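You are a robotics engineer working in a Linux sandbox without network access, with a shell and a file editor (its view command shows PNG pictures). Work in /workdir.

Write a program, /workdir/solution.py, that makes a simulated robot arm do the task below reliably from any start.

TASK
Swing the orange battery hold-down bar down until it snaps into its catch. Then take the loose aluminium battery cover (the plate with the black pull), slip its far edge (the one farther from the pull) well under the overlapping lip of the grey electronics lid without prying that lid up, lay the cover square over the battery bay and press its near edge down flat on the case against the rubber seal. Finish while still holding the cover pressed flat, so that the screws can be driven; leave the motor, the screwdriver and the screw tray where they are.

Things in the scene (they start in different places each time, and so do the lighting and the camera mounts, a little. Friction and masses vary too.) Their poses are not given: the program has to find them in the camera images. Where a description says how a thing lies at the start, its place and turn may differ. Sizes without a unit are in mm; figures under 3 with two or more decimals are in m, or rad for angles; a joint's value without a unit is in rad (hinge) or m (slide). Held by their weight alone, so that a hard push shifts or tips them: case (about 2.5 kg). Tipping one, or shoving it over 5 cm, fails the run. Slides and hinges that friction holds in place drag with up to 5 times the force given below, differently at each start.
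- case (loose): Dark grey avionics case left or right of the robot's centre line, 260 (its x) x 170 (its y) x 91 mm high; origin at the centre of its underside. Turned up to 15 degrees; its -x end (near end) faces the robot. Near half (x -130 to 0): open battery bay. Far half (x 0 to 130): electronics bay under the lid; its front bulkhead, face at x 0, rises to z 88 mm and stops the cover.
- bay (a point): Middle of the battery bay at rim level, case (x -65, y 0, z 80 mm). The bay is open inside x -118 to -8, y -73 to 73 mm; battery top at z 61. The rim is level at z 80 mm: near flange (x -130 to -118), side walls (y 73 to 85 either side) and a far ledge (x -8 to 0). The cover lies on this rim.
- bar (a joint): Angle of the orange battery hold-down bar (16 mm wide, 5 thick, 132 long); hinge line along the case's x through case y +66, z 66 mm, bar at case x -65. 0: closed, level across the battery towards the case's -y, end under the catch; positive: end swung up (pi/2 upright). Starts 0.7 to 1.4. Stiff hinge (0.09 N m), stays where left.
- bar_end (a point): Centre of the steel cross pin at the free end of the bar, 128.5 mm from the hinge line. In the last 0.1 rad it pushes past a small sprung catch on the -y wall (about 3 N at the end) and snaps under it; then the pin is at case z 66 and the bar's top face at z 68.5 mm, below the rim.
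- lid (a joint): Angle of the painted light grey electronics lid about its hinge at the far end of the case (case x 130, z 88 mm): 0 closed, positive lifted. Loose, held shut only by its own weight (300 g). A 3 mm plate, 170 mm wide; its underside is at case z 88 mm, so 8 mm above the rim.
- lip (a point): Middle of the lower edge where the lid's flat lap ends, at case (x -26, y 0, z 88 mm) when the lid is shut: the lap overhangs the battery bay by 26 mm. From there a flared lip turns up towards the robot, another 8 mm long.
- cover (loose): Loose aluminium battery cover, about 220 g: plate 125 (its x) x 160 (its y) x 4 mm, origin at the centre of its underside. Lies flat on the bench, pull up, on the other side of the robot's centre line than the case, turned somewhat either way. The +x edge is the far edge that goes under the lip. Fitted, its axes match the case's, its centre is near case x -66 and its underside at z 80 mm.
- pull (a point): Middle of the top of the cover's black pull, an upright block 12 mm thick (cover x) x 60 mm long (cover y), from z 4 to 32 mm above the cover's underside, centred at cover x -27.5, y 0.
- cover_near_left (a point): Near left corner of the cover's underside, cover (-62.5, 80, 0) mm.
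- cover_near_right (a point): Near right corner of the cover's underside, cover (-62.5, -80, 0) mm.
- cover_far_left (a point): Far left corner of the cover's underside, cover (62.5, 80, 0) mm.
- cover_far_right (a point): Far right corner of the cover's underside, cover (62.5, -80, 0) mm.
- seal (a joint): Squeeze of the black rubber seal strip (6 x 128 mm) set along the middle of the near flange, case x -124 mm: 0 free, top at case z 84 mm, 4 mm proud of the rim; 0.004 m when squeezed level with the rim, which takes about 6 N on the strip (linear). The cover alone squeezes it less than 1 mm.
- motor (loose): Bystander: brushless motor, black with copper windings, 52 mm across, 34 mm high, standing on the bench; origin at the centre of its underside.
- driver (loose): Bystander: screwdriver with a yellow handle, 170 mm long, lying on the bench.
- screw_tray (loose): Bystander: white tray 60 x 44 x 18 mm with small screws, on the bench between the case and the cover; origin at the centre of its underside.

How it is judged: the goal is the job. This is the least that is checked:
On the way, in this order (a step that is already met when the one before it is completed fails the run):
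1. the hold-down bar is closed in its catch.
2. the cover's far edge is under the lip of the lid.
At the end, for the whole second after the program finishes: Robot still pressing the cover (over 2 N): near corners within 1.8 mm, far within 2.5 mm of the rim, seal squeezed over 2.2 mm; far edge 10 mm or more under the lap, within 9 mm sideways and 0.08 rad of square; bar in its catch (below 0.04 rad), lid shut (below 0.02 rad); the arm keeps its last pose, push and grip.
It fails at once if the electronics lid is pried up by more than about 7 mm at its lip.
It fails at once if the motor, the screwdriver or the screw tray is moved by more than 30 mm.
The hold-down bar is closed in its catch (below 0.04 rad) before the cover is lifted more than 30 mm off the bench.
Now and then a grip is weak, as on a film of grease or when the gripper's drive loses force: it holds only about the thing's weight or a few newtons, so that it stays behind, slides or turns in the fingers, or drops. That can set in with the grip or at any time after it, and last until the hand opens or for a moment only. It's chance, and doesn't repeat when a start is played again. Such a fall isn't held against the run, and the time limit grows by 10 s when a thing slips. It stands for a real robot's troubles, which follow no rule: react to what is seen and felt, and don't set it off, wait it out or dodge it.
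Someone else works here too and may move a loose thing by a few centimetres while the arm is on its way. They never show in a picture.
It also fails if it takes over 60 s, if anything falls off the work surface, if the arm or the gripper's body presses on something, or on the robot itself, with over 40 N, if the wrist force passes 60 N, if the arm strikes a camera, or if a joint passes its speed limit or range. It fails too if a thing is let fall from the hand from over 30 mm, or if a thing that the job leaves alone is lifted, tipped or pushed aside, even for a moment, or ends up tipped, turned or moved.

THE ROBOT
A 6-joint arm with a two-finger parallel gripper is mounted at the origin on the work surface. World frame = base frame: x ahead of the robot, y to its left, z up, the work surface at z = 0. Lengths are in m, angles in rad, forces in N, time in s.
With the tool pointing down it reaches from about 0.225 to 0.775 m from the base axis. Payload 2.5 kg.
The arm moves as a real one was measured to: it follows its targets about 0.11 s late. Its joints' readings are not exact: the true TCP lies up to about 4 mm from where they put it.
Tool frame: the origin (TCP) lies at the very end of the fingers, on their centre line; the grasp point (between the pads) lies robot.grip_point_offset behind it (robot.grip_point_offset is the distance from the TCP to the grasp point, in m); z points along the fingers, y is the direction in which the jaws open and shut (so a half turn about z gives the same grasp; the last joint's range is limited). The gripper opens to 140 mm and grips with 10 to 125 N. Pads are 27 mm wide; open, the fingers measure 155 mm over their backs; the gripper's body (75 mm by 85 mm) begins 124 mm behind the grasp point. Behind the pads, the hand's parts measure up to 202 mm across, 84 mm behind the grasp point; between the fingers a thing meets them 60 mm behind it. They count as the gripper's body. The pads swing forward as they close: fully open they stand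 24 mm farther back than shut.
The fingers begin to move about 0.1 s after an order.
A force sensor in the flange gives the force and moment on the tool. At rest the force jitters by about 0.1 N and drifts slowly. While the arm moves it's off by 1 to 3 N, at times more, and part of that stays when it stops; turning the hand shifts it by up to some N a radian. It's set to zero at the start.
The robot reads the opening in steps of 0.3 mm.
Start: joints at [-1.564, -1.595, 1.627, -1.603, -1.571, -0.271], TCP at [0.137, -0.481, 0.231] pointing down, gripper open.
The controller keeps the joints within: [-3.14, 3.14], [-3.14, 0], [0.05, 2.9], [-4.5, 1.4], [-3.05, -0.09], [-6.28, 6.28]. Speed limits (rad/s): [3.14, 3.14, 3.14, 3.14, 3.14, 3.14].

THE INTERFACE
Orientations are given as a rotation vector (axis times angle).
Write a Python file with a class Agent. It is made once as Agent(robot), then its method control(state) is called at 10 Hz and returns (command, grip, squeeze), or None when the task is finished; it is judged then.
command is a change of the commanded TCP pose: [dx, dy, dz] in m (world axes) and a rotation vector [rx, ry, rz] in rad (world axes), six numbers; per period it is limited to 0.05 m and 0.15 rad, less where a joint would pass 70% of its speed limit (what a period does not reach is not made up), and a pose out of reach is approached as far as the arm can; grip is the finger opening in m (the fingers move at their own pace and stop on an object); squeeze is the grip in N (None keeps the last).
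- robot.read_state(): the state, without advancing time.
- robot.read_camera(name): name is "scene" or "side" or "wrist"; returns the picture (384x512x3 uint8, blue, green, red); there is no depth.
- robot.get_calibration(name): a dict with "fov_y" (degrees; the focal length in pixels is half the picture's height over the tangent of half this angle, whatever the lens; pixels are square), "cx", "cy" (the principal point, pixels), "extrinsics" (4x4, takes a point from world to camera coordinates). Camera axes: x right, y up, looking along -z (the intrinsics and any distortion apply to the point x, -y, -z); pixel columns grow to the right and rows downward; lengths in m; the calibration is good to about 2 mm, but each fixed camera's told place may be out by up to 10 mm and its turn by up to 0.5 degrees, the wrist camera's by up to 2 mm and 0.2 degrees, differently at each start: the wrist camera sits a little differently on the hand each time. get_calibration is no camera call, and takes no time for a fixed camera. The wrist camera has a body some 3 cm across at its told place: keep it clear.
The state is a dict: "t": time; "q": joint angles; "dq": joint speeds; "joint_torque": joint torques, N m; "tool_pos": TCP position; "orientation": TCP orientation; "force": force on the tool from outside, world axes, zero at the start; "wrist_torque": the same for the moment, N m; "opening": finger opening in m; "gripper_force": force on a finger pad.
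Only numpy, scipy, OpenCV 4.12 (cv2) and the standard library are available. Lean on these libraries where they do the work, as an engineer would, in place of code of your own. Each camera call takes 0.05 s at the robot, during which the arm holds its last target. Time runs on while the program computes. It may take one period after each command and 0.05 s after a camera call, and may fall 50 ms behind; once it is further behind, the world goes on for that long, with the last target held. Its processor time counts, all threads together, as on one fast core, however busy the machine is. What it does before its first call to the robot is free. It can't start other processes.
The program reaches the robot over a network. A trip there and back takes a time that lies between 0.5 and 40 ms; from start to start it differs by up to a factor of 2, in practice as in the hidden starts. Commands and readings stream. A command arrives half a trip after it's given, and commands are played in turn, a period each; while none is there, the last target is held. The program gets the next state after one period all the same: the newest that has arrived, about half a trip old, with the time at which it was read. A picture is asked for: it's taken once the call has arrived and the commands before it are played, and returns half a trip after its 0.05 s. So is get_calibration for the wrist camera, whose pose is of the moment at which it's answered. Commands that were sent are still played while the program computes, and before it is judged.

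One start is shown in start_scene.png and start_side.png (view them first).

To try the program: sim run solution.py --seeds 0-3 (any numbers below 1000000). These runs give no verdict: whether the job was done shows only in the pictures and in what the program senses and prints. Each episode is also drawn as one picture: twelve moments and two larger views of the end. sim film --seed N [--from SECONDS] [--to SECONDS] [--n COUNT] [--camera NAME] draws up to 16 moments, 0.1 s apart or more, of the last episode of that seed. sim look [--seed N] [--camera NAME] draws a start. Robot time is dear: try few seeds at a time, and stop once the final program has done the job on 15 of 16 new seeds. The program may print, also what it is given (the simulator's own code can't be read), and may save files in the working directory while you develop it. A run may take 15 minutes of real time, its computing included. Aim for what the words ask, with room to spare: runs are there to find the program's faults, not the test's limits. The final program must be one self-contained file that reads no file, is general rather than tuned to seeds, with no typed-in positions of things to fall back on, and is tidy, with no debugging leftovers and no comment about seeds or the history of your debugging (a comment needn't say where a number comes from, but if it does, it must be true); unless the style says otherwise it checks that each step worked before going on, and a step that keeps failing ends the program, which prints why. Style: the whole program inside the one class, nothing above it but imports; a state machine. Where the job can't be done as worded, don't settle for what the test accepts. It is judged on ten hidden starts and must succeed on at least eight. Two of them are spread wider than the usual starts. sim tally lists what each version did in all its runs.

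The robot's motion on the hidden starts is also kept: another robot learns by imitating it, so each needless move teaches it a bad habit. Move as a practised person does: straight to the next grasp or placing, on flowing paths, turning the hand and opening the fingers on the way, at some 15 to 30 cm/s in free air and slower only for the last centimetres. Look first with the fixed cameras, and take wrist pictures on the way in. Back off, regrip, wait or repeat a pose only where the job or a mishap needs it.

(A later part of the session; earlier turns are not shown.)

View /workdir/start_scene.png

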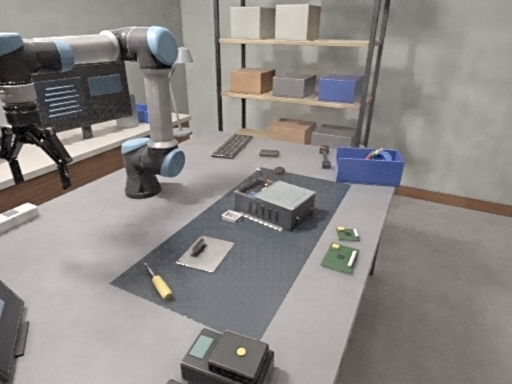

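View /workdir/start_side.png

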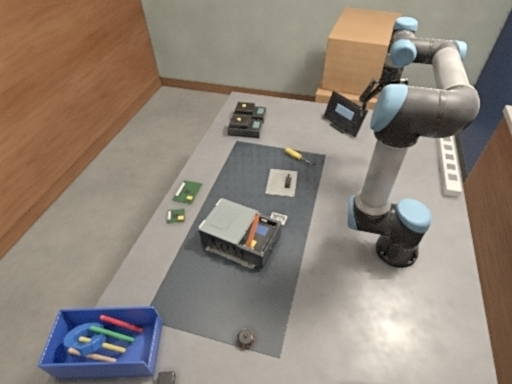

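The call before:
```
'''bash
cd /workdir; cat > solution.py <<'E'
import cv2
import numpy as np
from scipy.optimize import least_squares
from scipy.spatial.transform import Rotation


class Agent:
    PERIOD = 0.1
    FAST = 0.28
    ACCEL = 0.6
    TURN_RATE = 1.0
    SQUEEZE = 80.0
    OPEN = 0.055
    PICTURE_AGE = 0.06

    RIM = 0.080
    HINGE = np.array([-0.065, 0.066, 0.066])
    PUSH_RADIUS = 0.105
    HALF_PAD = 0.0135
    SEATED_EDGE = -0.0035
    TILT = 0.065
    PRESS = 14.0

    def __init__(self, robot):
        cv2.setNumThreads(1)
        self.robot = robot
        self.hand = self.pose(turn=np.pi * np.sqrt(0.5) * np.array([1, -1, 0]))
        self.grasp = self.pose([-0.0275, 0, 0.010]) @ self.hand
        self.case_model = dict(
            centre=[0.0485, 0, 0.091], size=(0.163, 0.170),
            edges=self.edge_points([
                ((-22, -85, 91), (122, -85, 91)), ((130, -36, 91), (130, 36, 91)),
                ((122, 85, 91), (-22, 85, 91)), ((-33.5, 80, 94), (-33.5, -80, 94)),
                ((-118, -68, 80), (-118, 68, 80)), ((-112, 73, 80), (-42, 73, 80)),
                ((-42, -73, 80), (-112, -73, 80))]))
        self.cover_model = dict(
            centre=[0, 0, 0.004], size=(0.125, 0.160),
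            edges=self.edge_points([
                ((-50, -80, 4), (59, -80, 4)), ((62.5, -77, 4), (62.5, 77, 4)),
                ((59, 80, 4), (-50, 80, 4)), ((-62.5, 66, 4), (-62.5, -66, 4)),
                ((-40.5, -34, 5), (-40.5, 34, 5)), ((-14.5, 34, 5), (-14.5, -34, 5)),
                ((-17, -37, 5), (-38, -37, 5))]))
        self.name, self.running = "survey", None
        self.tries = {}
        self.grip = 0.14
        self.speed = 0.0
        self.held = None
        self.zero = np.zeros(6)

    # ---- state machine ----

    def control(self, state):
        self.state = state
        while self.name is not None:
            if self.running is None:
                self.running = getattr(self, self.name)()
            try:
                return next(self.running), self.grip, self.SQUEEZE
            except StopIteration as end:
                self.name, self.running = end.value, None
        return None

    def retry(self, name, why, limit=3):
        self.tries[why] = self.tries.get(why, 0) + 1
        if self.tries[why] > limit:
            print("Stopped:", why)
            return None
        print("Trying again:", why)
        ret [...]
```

View /workdir/dev/sheet_0.png

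```text
seed 0: ran (18.64 s, 0.05 s of it while the program computed)
  peaks (forces smoothed over 0.04 s; joint_speed as a share of its limit): {'wrist_N': 23.29, 'joint_speed': 0.36}
  printed:
       0.00 v0 fit case [537.5 217.2   0. ] [ 0.     0.    -0.247] sup 0.77 
       0.00 v1 fit case [534.9 236.9   0. ] [ 0.     0.    -0.299] sup 0.53 
       bar 1.34
    0.00 -> reach_bar
       3.77 v2 fit case [544.6 209.4  -2.3] [ 0.     0.    -0.247] sup 0.96 
       bar 1.35
       4.36 v3 fit case [544.9 210.2  -2.3] [ 0.     0.    -0.246] sup 0.92 
       bar 1.32
    4.36 -> close_bar
    6.73 -> reach_cover
       7.13 v4 fit case [502.4 205.7  -2.3] [ 0.     0.    -0.247] sup 0.42 
       bar 0.84
       9.12 v5 fit cover [ 584.  -190.1   -5.2] [0.    0.    0.491] sup 1.00 
       9.70 v6 fit cover [ 584.  -190.5   -5.5] [0.    0.    0.492] sup 0.98 
       10.98 v7 fit cover [ 584.  -191.1   -5.7] [0.    0.    0.492] sup 1.00 
    10.98 -> carry
       13.67 v8 fit cover [429.5 235.5 107.2] [ 0.017  0.064 -0.243] sup 1.00 ('held', array([-0.2,  0.1,  1. ]), array([0.009, 0.   , 0.002]))
       13.67 v9 fit case [543.4 201.4  -5.7] [ 0.     0.    -0.247] sup 0.94 
    13.67 -> insert
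    15.22 -> press
       17.12 v10 fit cover [479.1 217.7  73.8] [-0.019  0.001 -0.241] sup 0.68 ('held', array([-0.6, -0.1, -0.9]), array([-0.019, -0.   ,  0.006]))
       17.12 v11 fit case [482.7 215.2  -5.7] [ 0.     0.    -0.245] sup 0.46 
    17.12 -> None
seed 0 drawn, picture: /workdir/pics/film_17_0.png
1 run
0.00 reach_bar   [-217.5 -774.8  231.2] cmd [-216.7 -770.3  231.2] F [0.0 0.0 0.0] M(Ncm) [ 0.0 -0.1  0.0] op 140.0 gf 0 cpu 113
0.28 reach_bar   [-217.4 -774.4  231.2] cmd [-215.4 -763.3  231.3] F [ 0.1 -1.0  0.1] M(Ncm) [-9.4  1.7 -0.3] op 140.0 gf 0 cpu 0
0.38 reach_bar   [-216.8 -771.0  231.1] cmd [-212.9 -749.4  231.3] F [-0.9 -0.6  0.4] M(Ncm) [-8.7  2.9 -0.3] op 124.1 gf 0 cpu 0
0.47 reach_bar   [-215.6 -764.4  231.2] cmd [-209.4 -729.9  231.4] F [ 0.0 -1.6 -1.5] M(Ncm) [-16.2   5.1  -0.9] op 99.0 gf 0 cpu 0
0.57 reach_bar   [-213.4 -752.3  231.2] cmd [-205.0 -704.9  231.5] F [-1.5 -0.2 -2.1] M(Ncm) [-13.1   4.7   0.7] op 73.9 gf 0 cpu 0
0.68 reach_bar   [-210.1 -734.3  231.4] cmd [-200.2 -678.1  231.6] F [-2.1 -1.0 -0.3] M(Ncm) [-14.3   6.1  -0.5] op 48.8 gf 0 cpu 0
0.78 reach_bar   [-205.8 -711.0  231.6] cmd [-195.4 -651.2  231.8] F [-2.1 -0.6  0.5] M(Ncm) [-7.1  4.7 -0.1] op 24.1 gf 0 cpu 0
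0.88 reach_bar   [-201.1 -684.9  231.8] cmd [-190.5 -624.4  231.9] F [-0.6 -0.3 -0.7] M(Ncm) [-2.0  2.2  0.1] op 1.0 gf 0 cpu 1
0.97 reach_bar   [-196.2 -658.2  231.9] cmd [-185.7 -597.6  232.0] F [-1.2 -0.6 -0.7] M(Ncm) [0.2 2.0 0.2] op 0.0 gf 0 cpu 0
1.07 reach_bar   [-191.4 -631.4  232.0] cmd [-180.9 -570.7  232.1] F [-0.8  0.5 -0.1] M(Ncm) [-2.5  2.3 -0.1] op 0.0 gf 0 cpu 0
1.18 reach_bar   [-186.6 -604.6  232.1] cmd [-176.1 -543.9  232.2] F [ 0.4 -0.9 -0.2] M(Ncm) [-0.2  1.5  1.0] op 0.0 gf 0 cpu 0
1.27 reach_bar   [-181.7 -577.7  232.2] cmd [-171.3 -517.0  232.3] F [-0.5 -0.5  0.3] M(Ncm) [-0.1  0.7 -0.4] op 0.0 gf 0 cpu 0
1.38 reach_bar   [-176.9 -550.9  232.3] cmd [-166.5 -490.2  232.5] F [-0.3  1.0 -1.8] M(Ncm) [-1.0  2.9 -0.1] op 0.0 gf 0 cpu 0
1.48 reach_bar   [-172.1 -524.1  232.4] cmd [-161.7 -463.4  232.6] F [-0.1  0.0 -0.2] M(Ncm) [-0.5  2.8  0.1] op 0.0 gf 0 cpu 0
1.57 reach_bar   [-167.2 -497.2  232.5] cmd [-156.9 -436.5  232.7] F [-0.4  0.2 -0.1] M(Ncm) [-1.3  1.1 -0.0] op 0.0 gf 0 cpu 0
1.68 reach_bar   [-162.4 -470.4  232.6] cmd [-152.1 -409.7  232.8] F [-0.0 -0.7 -0.3] M(Ncm) [ 0.5  1.3 -0.3] op 0.0 gf 0 cpu 0
1.77 reach_bar   [-157.6 -443.6  232.8] cmd [-147.3 -382.9  232.9] F [-0.1  0.9 -0.7] M(Ncm) [-0.9 -0.9  0.4] op 0.0 gf 0 cpu 0
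1.88 reach_bar   [-152.8 -416.8  232.8] cmd [-142.5 -356.0  233.1] F [ 1.0 -0.0 -0.4] M(Ncm) [ 0.0 -0.8  0.9] op 0.0 gf 0 cpu 0
1.98 reach_bar   [-147.9 -390.0  232.9] cmd [-137.7 -329.2  233.2] F [ 1.2 -0.8 -0.2] M(Ncm) [ 0.9 -1.8 -0.7] op 0.0 gf 0 cpu 0
2.08 reach_bar   [-143.2 -363.2  233.1] cmd [-132.9 -302.3  233.3] F [ 0.7 -0.5 -0.5] M(Ncm) [-2.3  0.4 -0.3] op 0.0 gf 0 cpu 0
2.17 reach_bar   [-138.4 -336.4  233.2] cmd [-128.1 -275.5  233.4] F [-0.2 -0.4 -0.3] M(Ncm) [-1.0 -1.8 -0.4] op 0.0 gf 0 cpu 0
2.27 reach_bar   [-133.6 -309.6  233.4] cmd [-123.3 -248.7  233.5] F [1.1 0.6 0.4] M(Ncm) [-2.1 -0.4 -0.4] op 0.0 gf 0 cpu 0
2.38 reach_bar   [-128.8 -282.8  233.5] cmd [-118.5 -221.8  233.7] F [ 0.1 -1.0 -0.3] M(Ncm) [ 0.0 -1.9  0.7] op 0.0 gf 0 cpu 0
2.48 reach_bar   [-124.0 -256.0  233.6] cmd [-113.6 -195.0  233.8] F [ 0.8 -0.3 -0.7] M(Ncm) [-2.6 -2.8 -0.3] op 0.0 gf 0 cpu 0
2.58 reach_bar   [-119.2 -229.2  233.8] cmd [-108.8 -168.1  233.9] F [ 1.2 -0.9  0.4] M(Ncm) [-3.0 -4.1 -1.0] op 0.0 gf 0 cpu 0
2.67 reach_bar   [-114.4 -202.4  233.9] cmd [-104.0 -141.3  234.0] F [ 1.8  0.3 -0.6] M(Ncm) [-1.1 -3.6  0.1] op 0.0 gf 0 cpu 0
2.77 reach_bar   [-109.6 -175.6  234.1] cmd [ -99.2 -114.5  234.1] F [ 2.2  0.5 -1.8] M(Ncm) [-0.1 -2.2  0.4] op 0.0 gf 0 cpu 0
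2.88 reach_bar   [-104.8 -148.7  234.2] cmd [-94.4 -87.6 234.3] F [ 2.6 -0.8 -0.5] M(Ncm) [-0.7 -5.1 -0.5] op 0.0 gf 0 cpu 0
2.98 reach_bar   [-100.1 -121.9  234.4] cmd [-89.6 -60.8 234.4] F [ 2.3 -0.4 -0.3] M(Ncm) [-0.3 -4.0 -0.2] op 0.0 gf 0 cpu 0
3.08 reach_bar   [-95.3 -95.0 234.5] cmd [-84.8 -34.0 234.5] F [2.0 0.6 0.4] M(Ncm) [-3.9 -5.2 -0.1] op 0.0 gf 0 cpu 0
3.17 reach_bar   [-90.5 -68.2 234.6] cmd [-80.0  -7.1 234.6] F [ 1.6 -0.9 -0.8] M(Ncm) [-3.1 -4.2 -0.4] op 0.0 gf 0 cpu 0
3.27 reach_bar   [-85.7 -41.3 234.8] cmd [-75.2  19.7 234.7] F [ 2.3 -0.5  0.7] M(Ncm) [-3.1 -4.2 -0.4] op 0.0 gf 0 cpu 0
3.38 reach_bar   [-80.9 -14.4 234.9] cmd [-70.7  44.8 234.8] F [ 1.8 -1.6 -0.7] M(Ncm) [-2.6 -6.4  0.6] op 0.0 gf 0 cpu 0
3.48 reach_bar   [-76.1  12.3 235.0] cmd [-67.2  64.3 232.3] F [ 2.1 -0.1 -0.6] M(Ncm) [ 0.2 -6.7 -0.2] op 0.0 gf 0 cpu 1
3.58 reach_bar   [-71.6  37.5 234.8] cmd [-65.4  74.6 223.4] F [ 2.7 -0.3 -0.2] M(Ncm) [ 7.7 -7.1 -0.7] op 0.0 gf 0 cpu 0
3.67 reach_bar   [-68.0  58.1 232.5] cmd [-65.0  76.7 215.0] F [1.6 0.4 0.8] M(Ncm) [14.6 -8.4  0.3] op 0.0 gf 0 cpu 0
3.77 reach_bar   [-74.6  76.7 227.7] cmd [-69.2  76.8 210.2] F [ 2.9 -0.1  0.5] M(Ncm) [ 14.0 -10.4   0.4] op 0.0 gf 0 cpu 23
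3.96 reach_bar   [-73.4  81.8 217.1] cmd [-66.2  73.0 200.8] F [1.3 0.5 0.7] M(Ncm) [8.9 3.6 0.2] op 0.0 gf 0 cpu 0
4.06 reach_bar   [-70.2  78.3 211.7] cmd [-65.0  71.5 188.9] F [ 2.2 -0.0  1.3] M(Ncm) [-0.7 -6.4  1.7] op 0.0 gf 0 cpu 0
4.16 reach_bar   [-67.1  74.3 203.0] cmd [-65.0  71.4 177.2] F [ 3.0 -1.7  0.3] M(Ncm) [ -5.5 -10.7   1.1] op 0.0 gf 0 cpu 0
4.26 reach_bar   [-65.4  72.2 192.0] cmd [-65.0  71.4 170.7] F [ 3.8 -1.5  0.5] M(Ncm) [ -7.5 -12.8  -0.7] op 0.0 gf 0 cpu 1
4.36 close_bar   [-65.2  70.6 180.6] cmd [-65.0  62.0 169.3] F [0.0 0.0 0.0] M(Ncm) [0.0 0.0 0.0] op 0.0 gf 0 cpu 38
4.53 close_bar   [-65.2  69.8 171.0] cmd [-65.0  51.1 166.9] F [0.4 1.8 1.8] M(Ncm) [16.0 -2.7  0.1] op 0.0 gf 0 cpu 0
4.63 close_bar   [-65.1  63.7 169.5] cmd [-65.0  40.6 163.3] F [0.2 1.5 1.8] M(Ncm) [10.3  0.6 -0.0] op 0.0 gf 0 cpu 0
4.73 close_bar   [-65.0  53.9 167.4] cmd [-65.0  30.4 158.7] F [0.8 0.4 2.4] M(Ncm) [ 4.6 -0.9 -0.7] op 0.0 gf 0 cpu 0
4.83 close_bar   [-64.9  43.6 164.3] cmd [-65.0  20.9 152.9] F [-0.1  1.7  3.1] M(Ncm) [41.8 16.9 -0.2] op 0.0 gf 1 cpu 0
4.93 close_bar   [-64.9  33.4 160.0] cmd [-65.0  12.0 146.2] F [-0.1  2.6  3.8] M(Ncm) [29.0 22.5  0.1] op 0.0 gf 1 cpu 0
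5.03 close_bar   [-64.9  23.6 154.5] cmd [-65.0   3.8 138.6] F [0.1 0.8 4.1] M(Ncm) [13.3 23.2 -0.8] op 0.0 gf 1 cpu 0
5.13 close_bar   [-64.9  14.5 148.1] cmd [-65.0  -3.4 130.1] F [-1.4 -0.1  3.2] M(Ncm) [ 3.4 23.1 -1.5] op 0.0 gf 1 cpu 0
5.23 close_bar   [-64.8   6.2 140.7] cmd [-65.0  -9.8 121.0] F [ 0.2 -0.0  4.3] M(Ncm) [-1.2 20.2 -0.9] op 0.0 gf 1 cpu 0
5.33 close_bar   [-64.8  -1.4 132.4] cmd [-65.0 -15.1 111.2] F [-0.7  0.2  3.3] M(Ncm) [-11.3  24.2  -0.9] op 0.0 gf 1 cpu 0
5.43 close_bar   [-64.8  -8.0 123.4] cmd [-65.0 -19.4 100.8] F [-0.3 -0.7  3.7] M(Ncm) [-22.2  20.1  -1.7] op 0.0 gf 1 cpu 0
5.53 close_bar   [-64.9 -13.6 113.8] cmd [-65.0 -22.5  90.1] F [ 0.0 -0.7  4.0] M(Ncm) [-25.3  20.6  -1.1] op 0.0 gf 1 cpu 0
5.63 close_bar   [-64.9 -18.1 103.6] cmd [-65.0 -24.4  80.1] F [-1.4 -0.3  3.8] M(Ncm) [-32.6  23.1  -1.9] op 0.0 gf 1 cpu 0
5.73 close_bar   [-64.9 -21.6  93.1] cmd [-65.0 -25.2  74.8] F [ 0.8 -1.1  5.2] M(Ncm) [-38.7  17.8  -1.8] op 0.0 gf 1 cpu 0
5.83 close_bar   [-65.0 -23.8  83.2] cmd [-65.0 -25.2  73.8] F [ 0.4 -0.4  2.1] M(Ncm) [-23.0   5.2   0.2] op 0.0 gf 1 cpu 0
5.93 close_bar   [-65.0 -24.8  76.8] cmd [-65.0 -25.2  72.8] F [0.1 0.8 6.1] M(Ncm) [ 5.0 24.0 -1.9] op 0.0 gf 2 cpu 0
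6.03 close_bar   [-64.9 -25.0  74.5] cmd [-65.0 -25.2  71.8] F [-0.1  1.0  4.2] M(Ncm) [10.6 15.7  0.5] op 0.0 gf 1 cpu 0
6.13 close_bar   [-65.0 -25.1  73.2] cmd [-65.0 -25.2  70.8] F [-0.4  0.5  2.9] M(Ncm) [-0.3 12.6 -0.1] op 0.0 gf 1 cpu 0
6.23 close_bar   [-65.0 -25.2  72.1] cmd [-65.0 -25.2  69.8] F [0.2 0.0 2.3] M(Ncm) [-4.8  3.1  0.2] op 0.0 gf 0 cpu 0
6.33 close_bar   [-65.0 -25.2  71.1] cmd [-65.0 -25.2  68.8] F [0.5 0.6 1.6] M(Ncm) [ 4.6 -1.7 -0.0] op 0.0 gf 0 cpu 0
6.43 close_bar   [-65.0 -25.2  70.1] cmd [-65.0 -25.2  67.8] F [0.3 0.5 1.8] M(Ncm) [ 2.4 -2.6 -0.7] op 0.0 gf 0 cpu 0
6.53 close_bar   [-65.0 -25.2  69.1] cmd [-65.0 -25.2  66.8] F [ 0.1 -0.1  3.1] M(Ncm) [-4.1  5.8  0.5] op 0.0 gf 0 cpu 0
6.63 close_bar   [-65.0 -25.2  68.1] cmd [-65.0 -25.2  65.8] F [-1.4 -0.3  7.9] M(Ncm) [-34.6  47.8   0.1] op 0.0 gf 3 cpu 0
6.73 reach_cover [-64.8 -25.1  67.7] cmd [-65.0 -25.2  69.7] F [-5.3 -3.1 19.5] M(Ncm) [-118.1  197.5    2.8] op 0.0 gf 9 cpu 0
6.83 reach_cover [-64.7 -25.2  67.5] cmd [-65.0 -25.2  79.4] F [-7.4 -3.6 21.1] M(Ncm) [-136.9  241.9    3.9] op 0.0 gf 10 cpu 0
6.93 reach_cover [-65.1 -25.2  69.6] cmd [-65.0 -25.2  94.8] F [0.1 0.9 1.1] M(Ncm) [ 4.6 -0.0 -0.5] op 0.0 gf 0 cpu 0
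7.03 reach_cover [-65.2 -25.2  77.5] cmd [-65.0 -25.2 112.3] F [ 1.2 -0.6  0.1] M(Ncm) [ 0.4 -0.6 -0.5] op 0.0 gf 0 cpu 0
7.13 reach_cover [-65.0 -25.2  91.1] cmd [-63.5 -28.3 130.5] F [-0.5  0.7  1.9] M(Ncm) [ 4.0 -1.0 -0.2] op 0.0 gf 0 cpu 27
7.32 reach_cover [-64.8 -25.4 112.7] cmd [-58.3 -39.3 144.4] F [ 0.4  0.6 -0.6] M(Ncm) [ 6.7  3.9 -0.4] op 0.0 gf 0 cpu 0
7.42 reach_cover [-63.5 -28.3 126.0] cmd [-49.2 -58.5 151.4] F [-1.4  1.3  1.6] M(Ncm) [17.4  6.9 -0.6] op 16.3 gf 0 cpu 0
7.52 reach_cover [-58.9 -37.3 140.2] cmd [-37.8 -82.4 152.3] F [-0.2  2.3  2.5] M(Ncm) [23.4  7.3  0.0] op 41.0 gf 0 cpu 0
7.62 reach_cover [-50.8 -54.1 148.9] cmd [ -26.4 -106.5  152.3] F [-0.3  1.8  2.0] M(Ncm) [17.2  4.0 -0.2] op 54.9 gf 0 cpu 0
7.72 reach_cover [-40.3 -76.2 151.8] cmd [ -15.0 -130.6  152.3] F [-0.3  1.7  1.4] M(Ncm) [6.8 1.4 0.1] op 54.9 gf 0 cpu 0
7.82 reach_cover [ -29.0 -100.0  152.3] cmd [  -3.5 -154.7  152.3] F [-0.1  1.4  1.4] M(Ncm) [ 0.6 -0.0 -0.5] op 54.9 gf 0 cpu 0
7.92 reach_cover [ -17.6 -124.1  152.3] cmd [   7.9 -178.8  152.3] F [-1.5  3.4  2.5] M(Ncm) [ 7.0  2.2 -0.2] op 54.9 gf 0 cpu 0
8.02 reach_cover [  -6.2 -148.2  152.3] cmd [  19.3 -202.9  152.3] F [-1.0  0.2  1.4] M(Ncm) [5.4 1.9 0.2] op 54.9 gf 0 cpu 0
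8.12 reach_cover [   5.2 -172.3  152.3] cmd [  30.8 -227.0  152.3] F [-2.1  1.1  2.2] M(Ncm) [ 3.7  4.1 -0.9] op 54.9 gf 0 cpu 0
8.22 reach_cover [  16.6 -196.3  152.3] cmd [  42.2 -251.1  152.3] F [-2.9  1.8  2.1] M(Ncm) [ 7.0  6.6 -1.0] op 54.9 gf 0 cpu 0
8.32 reach_cover [  28.1 -220.4  152.3] cmd [  53.7 -275.2  152.3] F [-2.0  0.6  1.9] M(Ncm) [ 5.0  5.8 -0.5] op 54.9 gf 0 cpu 0
8.42 reach_cover [  39.5 -244.5  152.3] cmd [  65.1 -299.2  152.3] F [-2.9  0.6  2.4] M(Ncm) [4.8 9.2 0.0] op 54.9 gf 0 cpu 0
8.52 reach_cover [  50.9 -268.6  152.4] cmd [  76.5 -323.3  152.3] F [-3.8  1.4  1.6] M(Ncm) [ 2.7  8.0 -0.4] op 54.9 gf 0 cpu 0
8.62 reach_cover [  62.4 -292.7  152.4] cmd [  87.9 -347.3  151.9] F [-2.3 -0.8  0.8] M(Ncm) [ 5.3 10.5 -0.9] op 54.9 gf 0 cpu 0
8.72 reach_cover [  73.8 -316.8  152.3] cmd [  97.3 -367.2  145.5] F [-2.4  0.6  3.0] M(Ncm) [ 4.0  8.9 -0.6] op 54.9 gf 0 cpu 0
8.82 reach_cover [  85.2 -340.5  151.7] cmd [ 103.3 -379.7  131.3] F [-3.7  1.3  1.1] M(Ncm) [-0.9  9.7  0.2] op 54.9 gf 0 cpu 0
8.92 reach_cover [  94.9 -361.2  146.5] cmd [ 105.6 -384.5  114.5] F [-3.6 -0.4  3.9] M(Ncm) [-11.6   3.2  -1.3] op 54.9 gf 0 cpu 0
9.02 reach_cover [ 101.5 -375.6  134.5] cmd [ 106.0 -385.4  102.3] F [-3.7 -0.7  2.5] M(Ncm) [-14.4   7.1   0.0] op 54.9 gf 0 cpu 0
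9.12 reach_cover [ 104.7 -382.7  119.0] cmd [ 109.4 -389.9   90.9] F [-3.6 -0.8  1.9] M(Ncm) [-5.7  6.3 -0.6] op 54.9 gf 0 cpu 16
9.30 reach_cover [ 106.2 -385.7  102.1] cmd [ 112.5 -393.9   78.6] F [-3.8  1.0  2.9] M(Ncm) [12.5 14.8  0.6] op 54.9 gf 0 cpu 0
9.40 reach_cover [ 108.9 -388.9   93.5] cmd [ 114.4 -396.4   65.6] F [-4.5  0.3  2.7] M(Ncm) [ 4.3 12.6 -0.7] op 54.9 gf 0 cpu 0
9.50 reach_cover [ 111.8 -392.8   81.8] cmd [ 115.0 -397.2   54.1] F [-3.8  0.8  1.7] M(Ncm) [ 3.9  8.9 -0.6] op 54.9 gf 0 cpu 0
9.60 reach_cover [ 113.9 -395.6   69.1] cmd [ 115.1 -397.2   47.3] F [-2.3 -0.2  3.0] M(Ncm) [ 0.4  9.0 -0.6] op 54.9 gf 0 cpu 0
9.70 reach_cover [ 114.7 -396.8   57.5] cmd [ 115.2 -397.4   39.8] F [-3.1  0.4  0.9] M(Ncm) [ 1.0  8.8 -0.6] op 54.9 gf 0 cpu 24
9.88 reach_cover [ 115.0 -397.2   47.1] cmd [ 115.2 -397.5   32.1] F [-3.5  0.2  2.7] M(Ncm) [ 4.2 10.3 -0.6] op 54.9 gf 0 cpu 0
9.98 reach_cover [ 115.3 -397.4   41.5] cmd [ 115.2 -397.6   24.4] F [-4.2  0.5  1.8] M(Ncm) [ 1.9 10.3 -0.0] op 54.9 gf 0 cpu 0
10.08 reach_cover [ 115.3 -397.5   34.1] cmd [ 115.3 -397.6   16.8] F [-3.5  1.9  1.9] M(Ncm) [ 6.2 10.8  0.9] op 54.9 gf 0 cpu 0
10.18 reach_cover [ 115.3 -397.6   26.5] cmd [ 115.3 -397.6    9.6] F [-3.5  1.2  1.6] M(Ncm) [ 3.0 10.1 -0.8] op 54.9 gf 0 cpu 0
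10.28 reach_cover [ 115.3 -397.6   18.8] cmd [ 115.3 -397.6    6.8] F [-3.3  0.2  1.6] M(Ncm) [ 2.6 10.5 -1.4] op 54.9 gf 0 cpu 0
10.38 reach_cover [ 115.2 -397.6   11.8] cmd [ 115.3 -397.6    6.8] F [-4.0  0.8  1.1] M(Ncm) [ 5.1 12.3  0.5] op 54.9 gf 0 cpu 0
10.48 reach_cover [ 115.1 -397.6    7.9] cmd [ 115.3 -397.6    6.8] F [-3.2  1.5  1.2] M(Ncm) [ 6.4 12.2  1.2] op 54.9 gf 0 cpu 0
10.58 reach_cover [ 115.2 -397.6    6.9] cmd [ 115.3 -397.6    6.8] F [-3.6  1.1  1.6] M(Ncm) [ 6.1 12.6  0.1] op 39.0 gf 0 cpu 0
10.68 reach_cover [ 115.2 -397.6    6.8] cmd [ 115.3 -397.6    6.8] F [-3.5  1.3  2.0] M(Ncm) [ 4.9 11.1 -0.5] op 13.9 gf 0 cpu 0
10.78 reach_cover [ 115.5 -397.7    7.1] cmd [ 115.3 -397.6    6.8] F [-3.9  1.1  6.2] M(Ncm) [14.9 20.7  0.2] op 8.5 gf 80 cpu 0
10.88 reach_cover [ 115.5 -397.6    7.1] cmd [ 115.3 -397.6    6.8] F [-4.0  1.4  6.4] M(Ncm) [13.9 20.5  0.2] op 8.5 gf 80 cpu 1
10.98 carry       [ 115.5 -397.6   10.5] cmd [ 115.3 -397.6   14.0] F [-3.7  1.5  6.1] M(Ncm) [13.6 20.3  0.2] op 8.5 gf 80 cpu 22
11.17 carry       [ 115.3 -397.6   10.7] cmd [ 115.3 -397.6   21.8] F [-4.3  1.0 -0.7] M(Ncm) [ 4.4 15.8  0.2] op 8.5 gf 79 cpu 0
11.27 carry       [ 114.9 -397.5   13.2] cmd [ 115.3 -397.6   36.2] F [-4.4  0.6 -1.2] M(Ncm) [ 0.2 20.4  0.0] op 8.5 gf 79 cpu 0
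11.37 carry       [ 114.9 -397.5   20.1] cmd [ 115.3 -397.6   56.3] F [-4.2  0.2 -1.9] M(Ncm) [ 0.9 18.4 -1.1] op 8.5 gf 79 cpu 0
11.47 carry       [ 114.9 -397.5   32.7] cmd [ 115.1 -397.4   82.0] F [-3.9  0.3 -3.6] M(Ncm) [ 0.6 19.9 -0.0] op 8.5 gf 79 cpu 0
11.57 carry       [ 115.0 -397.5   51.3] cmd [ 112.0 -392.7  107.5] F [-4.0  1.0 -2.5] M(Ncm) [ 1.5 16.7  0.6] op 8.5 gf 79 cpu 0
11.67 carry       [ 114.9 -397.1   75.1] cmd [ 104.3 -381.2  125.2] F [-2.7 -1.0 -0.6] M(Ncm) [-9.6  8.0 -0.3] op 8.5 gf 79 cpu 1
11.77 carry       [ 112.6 -393.4  100.0] cmd [  91.7 -362.4  134.7] F [-2.5 -1.3  0.4] M(Ncm) [-18.4   0.5  -0.0] op 8.5 gf 79 cpu 0
11.87 carry       [ 106.1 -383.5  119.5] cmd [  76.6 -339.7  136.3] F [-3.6 -1.4  0.4] M(Ncm) [-20.1  -1.1  -0.3] op 8.5 gf 79 cpu 0
11.97 carry       [  94.9 -366.7  131.1] cmd [  61.3 -316.9  136.3] F [-2.1 -0.7 -0.1] M(Ncm) [-13.3   2.5  -0.8] op 8.5 gf 79 cpu 0
12.07 carry       [  80.6 -345.3  135.4] cmd [  46.1 -294.1  136.3] F [-1.7  0.3 -0.5] M(Ncm) [-0.5  7.1 -2.0] op 8.5 gf 79 cpu 0
12.17 carry       [  65.4 -322.6  136.2] cmd [  30.8 -271.3  136.3] F [-2.7  0.2 -2.2] M(Ncm) [ 1.9 11.8 -0.1] op 8.5 gf 79 cpu 1
12.27 carry       [  50.2 -299.8  136.2] cmd [  15.6 -248.5  136.3] F [-3.3  1.1 -1.3] M(Ncm) [ 3.4 11.3  0.2] op 8.5 gf 79 cpu 0
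12.37 carry       [  34.9 -277.0  136.2] cmd [   0.4 -225.7  136.3] F [-2.0  1.3 -1.5] M(Ncm) [ 3.1  4.8 -1.0] op 8.5 gf 79 cpu 0
12.47 carry       [  19.7 -254.2  136.2] cmd [ -14.9 -202.9  136.3] F [-2.7  2.2  0.1] M(Ncm) [ 3.9  0.8 -0.5] op 8.5 gf 79 cpu 0
12.57 carry       [   4.5 -231.4  136.2] cmd [ -30.1 -180.1  136.3] F [-2.0  2.9 -0.6] M(Ncm) [ 4.5  0.5 -1.0] op 8.5 gf 79 cpu 0
12.67 carry       [ -10.8 -208.6  136.2] cmd [ -45.4 -157.3  136.3] F [-2.2 -0.3 -1.3] M(Ncm) [ 3.0 -0.4 -0.5] op 8.5 gf 79 cpu 0
12.77 carry       [ -26.0 -185.8  136.2] cmd [ -60.6 -134.5  136.3] F [-1.4  0.7 -0.6] M(Ncm) [ 7.1 -4.3 -0.3] op 8.5 gf 79 cpu 0
12.87 carry       [ -41.2 -163.0  136.2] cmd [ -75.8 -111.7  136.3] F [-1.2  0.0 -0.7] M(Ncm) [ 3.0 -4.7 -0.6] op 8.5 gf 79 cpu 0
12.97 carry       [ -56.4 -140.2  136.2] cmd [-91.1 -88.9 136.3] F [0.6 0.2 0.9] M(Ncm) [ 3.3 -6.8 -0.2] op 8.5 gf 79 cpu 0
13.07 carry       [ -71.6 -117.4  136.2] cmd [-106.3  -66.1  136.3] F [ 0.5  1.6 -0.4] M(Ncm) [ 3.6 -8.7 -0.4] op 8.5 gf 79 cpu 0
13.17 carry       [-86.9 -94.7 136.2] cmd [-121.4  -43.4  136.2] F [-1.1 -0.0  0.3] M(Ncm) [ 1.8 -6.5 -1.8] op 8.5 gf 79 cpu 0
13.27 carry       [-102.1  -71.9  136.2] cmd [-133.8  -24.1  134.7] F [-1.1  0.7 -1.0] M(Ncm) [  1.4 -10.8  -1.0] op 8.5 gf 79 cpu 0
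13.37 carry       [-117.0  -49.5  136.0] cmd [-142.2   -9.6  130.6] F [ 0.0  1.2 -1.1] M(Ncm) [10.7 -5.4 -1.0] op 8.5 gf 79 cpu 0
13.47 carry       [-129.9  -29.6  134.7] cmd [-145.4   -1.4  123.8] F [-1.5  1.0  0.4] M(Ncm) [15.4  0.6 -1.4] op 8.5 gf 79 cpu 0
13.57 carry       [-139.3  -14.1  131.3] cmd [-144.7    0.3  118.3] F [-1.2  1.1 -0.3] M(Ncm) [19.4  3.2 -1.5] op 8.5 gf 79 cpu 0
13.67 insert      [-144.7    4.4  125.5] cmd [-142.8    7.5  114.7] F [0.0 0.0 0.0] M(Ncm) [0.0 0.0 0.0] op 8.5 gf 79 cpu 33
13.93 insert      [-145.2    8.8  118.0] cmd [-140.2    6.0  111.0] F [-0.0 -1.4  1.3] M(Ncm) [-16.4  -7.4   0.7] op 8.5 gf 79 cpu 0
14.03 insert      [-143.4    7.8  115.3] cmd [-137.6    4.4  107.3] F [-0.2 -1.2  0.2] M(Ncm) [-17.8 -10.8   1.2] op 8.5 gf 79 cpu 0
14.12 insert      [-141.0    6.3  111.8] cmd [-135.0    2.9  103.6] F [ 0.1 -0.8  0.3] M(Ncm) [-18.8 -12.7   0.7] op 8.5 gf 79 cpu 0
14.22 insert      [-138.4    4.8  108.1] cmd [-132.0    1.5  100.3] F [ 0.0 -0.6  0.3] M(Ncm) [-19.3 -10.9   1.5] op 8.5 gf 79 cpu 0
14.32 insert      [-135.8    3.3  104.5] cmd [-127.9    0.6   98.1] F [ 0.2 -1.1 -0.1] M(Ncm) [-21.0 -11.0   1.4] op 8.5 gf 79 cpu 0
14.43 insert      [-132.8    1.9  101.1] cmd [-123.3    0.3   97.4] F [ 0.1 -1.7 -0.3] M(Ncm) [-22.1  -9.5   1.1] op 8.5 gf 79 cpu 0
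14.53 insert      [-129.1    0.8   98.7] cmd [-118.5    0.3   97.3] F [ 0.0 -1.3  0.6] M(Ncm) [-23.3 -10.2  -0.0] op 8.5 gf 79 cpu 1
14.62 insert      [-124.6    0.3   97.5] cmd [-113.8    0.3   97.3] F [ 0.2 -2.0 -0.6] M(Ncm) [-23.1 -12.0   1.0] op 8.5 gf 79 cpu 0
14.72 insert      [-119.9    0.2   97.2] cmd [-109.0    0.3   97.3] F [-0.1 -1.7  0.1] M(Ncm) [-21.9 -10.4   1.0] op 8.5 gf 79 cpu 0
14.82 insert      [-115.2    0.2   97.2] cmd [-104.3    0.3   97.3] F [-0.2 -1.2  0.4] M(Ncm) [-22.5 -12.6   0.9] op 8.5 gf 79 cpu 0
14.93 insert      [-110.4    0.2   97.2] cmd [-99.6   0.3  97.3] F [ 0.6 -1.8 -0.5] M(Ncm) [-20.4 -11.8   0.7] op 8.5 gf 79 cpu 0
15.03 insert      [-105.7    0.2   97.2] cmd [-94.8   0.3  97.3] F [-0.1 -1.5 -0.2] M(Ncm) [-20.0 -11.9   0.5] op 8.5 gf 79 cpu 0
15.12 insert      [-100.9    0.2   97.2] cmd [-92.2   0.3  97.3] F [-0.8 -1.3  0.3] M(Ncm) [-20.1  -9.6   0.6] op 8.5 gf 79 cpu 0
15.22 press       [-96.4   0.2  97.2] cmd [-92.5   0.3  95.6] F [0.0 0.0 0.0] M(Ncm) [0.0 0.0 0.0] op 8.5 gf 79 cpu 2
15.32 press       [-93.2   0.2  97.0] cmd [-92.8   0.3  93.9] F [ 0.6 -0.2 -0.6] M(Ncm) [ -1.0 -10.2  -0.2] op 8.5 gf 79 cpu 0
15.43 press       [-92.5   0.2  95.7] cmd [-93.0   0.3  92.5] F [ 1.1 -0.1 -0.4] M(Ncm) [-0.6 -0.8 -0.1] op 8.5 gf 79 cpu 0
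15.53 press       [-92.8   0.2  94.1] cmd [-93.0   0.3  92.5] F [-0.3 -0.6 -0.2] M(Ncm) [-4.1  7.7  2.2] op 8.5 gf 79 cpu 0
15.62 press       [-93.0   0.2  93.0] cmd [-93.0   0.3  92.5] F [1.8 0.4 2.2] M(Ncm) [-11.4  -6.6   3.0] op 8.5 gf 79 cpu 0
15.72 press       [-93.0   0.3  92.7] cmd [-93.0   0.3  92.2] F [1.8 0.3 3.0] M(Ncm) [-12.3  -2.0   3.8] op 8.5 gf 79 cpu 0
15.82 press       [-92.9   0.3  92.7] cmd [-93.0   0.3  91.9] F [1.2 0.3 2.8] M(Ncm) [-14.6  12.1   1.5] op 8.5 gf 79 cpu 0
15.93 press       [-92.9   0.3  92.4] cmd [-93.0   0.3  91.6] F [1.0 0.6 2.9] M(Ncm) [-13.8  16.7   3.0] op 8.5 gf 79 cpu 0
16.02 press       [-92.9   0.3  92.2] cmd [-93.0   0.3  91.3] F [1.1 0.2 3.9] M(Ncm) [-14.7  21.4   1.9] op 8.5 gf 79 cpu 1
16.12 press       [-92.9   0.3  91.9] cmd [-93.0   0.3  91.0] F [0.9 0.5 3.9] M(Ncm) [-18.5  27.9   2.7] op 8.5 gf 79 cpu 0
16.23 press       [-92.9   0.3  91.6] cmd [-93.0   0.3  90.7] F [0.7 0.3 4.5] M(Ncm) [-21.7  32.7   3.4] op 8.5 gf 80 cpu 0
16.32 press       [-92.9   0.3  91.3] cmd [-93.0   0.3  90.4] F [-0.4  0.1  6.3] M(Ncm) [-24.7  49.6   3.7] op 8.5 gf 80 cpu 0
16.43 press       [-92.9   0.3  91.2] cmd [-93.0   0.3  90.1] F [-1.5  0.1  9.0] M(Ncm) [-39.6  87.2   1.8] op 8.5 gf 80 cpu 2
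16.52 press       [-92.9   0.4  91.0] cmd [-93.0   0.3  89.8] F [-3.0 -0.2 13.4] M(Ncm) [-66.1 138.2   4.1] op 8.5 gf 80 cpu 0
16.62 press       [-92.8   0.4  90.9] cmd [-93.0   0.3  89.8] F [-5.1 -1.7 18.2] M(Ncm) [-110.4  213.8    2.5] op 8.5 gf 81 cpu 0
16.73 press       [-92.8   0.4  90.9] cmd [-93.0   0.3  89.8] F [-6.8 -2.6 21.9] M(Ncm) [-143.5  270.9    2.2] op 8.5 gf 81 cpu 0
16.82 press       [-92.8   0.4  90.9] cmd [-93.0   0.3  89.8] F [-6.9 -2.9 22.4] M(Ncm) [-148.4  275.9    1.6] op 8.5 gf 81 cpu 0
16.93 press       [-92.8   0.4  90.9] cmd [-93.0   0.3  89.8] F [-6.9 -2.8 22.3] M(Ncm) [-148.5  276.0    1.4] op 8.5 gf 81 cpu 0
17.02 press       [-92.8   0.4  90.9] cmd [-93.0   0.3  89.8] F [-7.1 -3.0 22.2] M(Ncm) [-149.1  275.1    1.7] op 8.5 gf 81 cpu 0
17.12 None        [-30.5   2.0  90.9] cmd [-30.8   1.9  89.8] F [-6.8 -3.0 22.3] M(Ncm) [-147.0  276.1    3.2] op 8.5 gf 81 cpu 32
```

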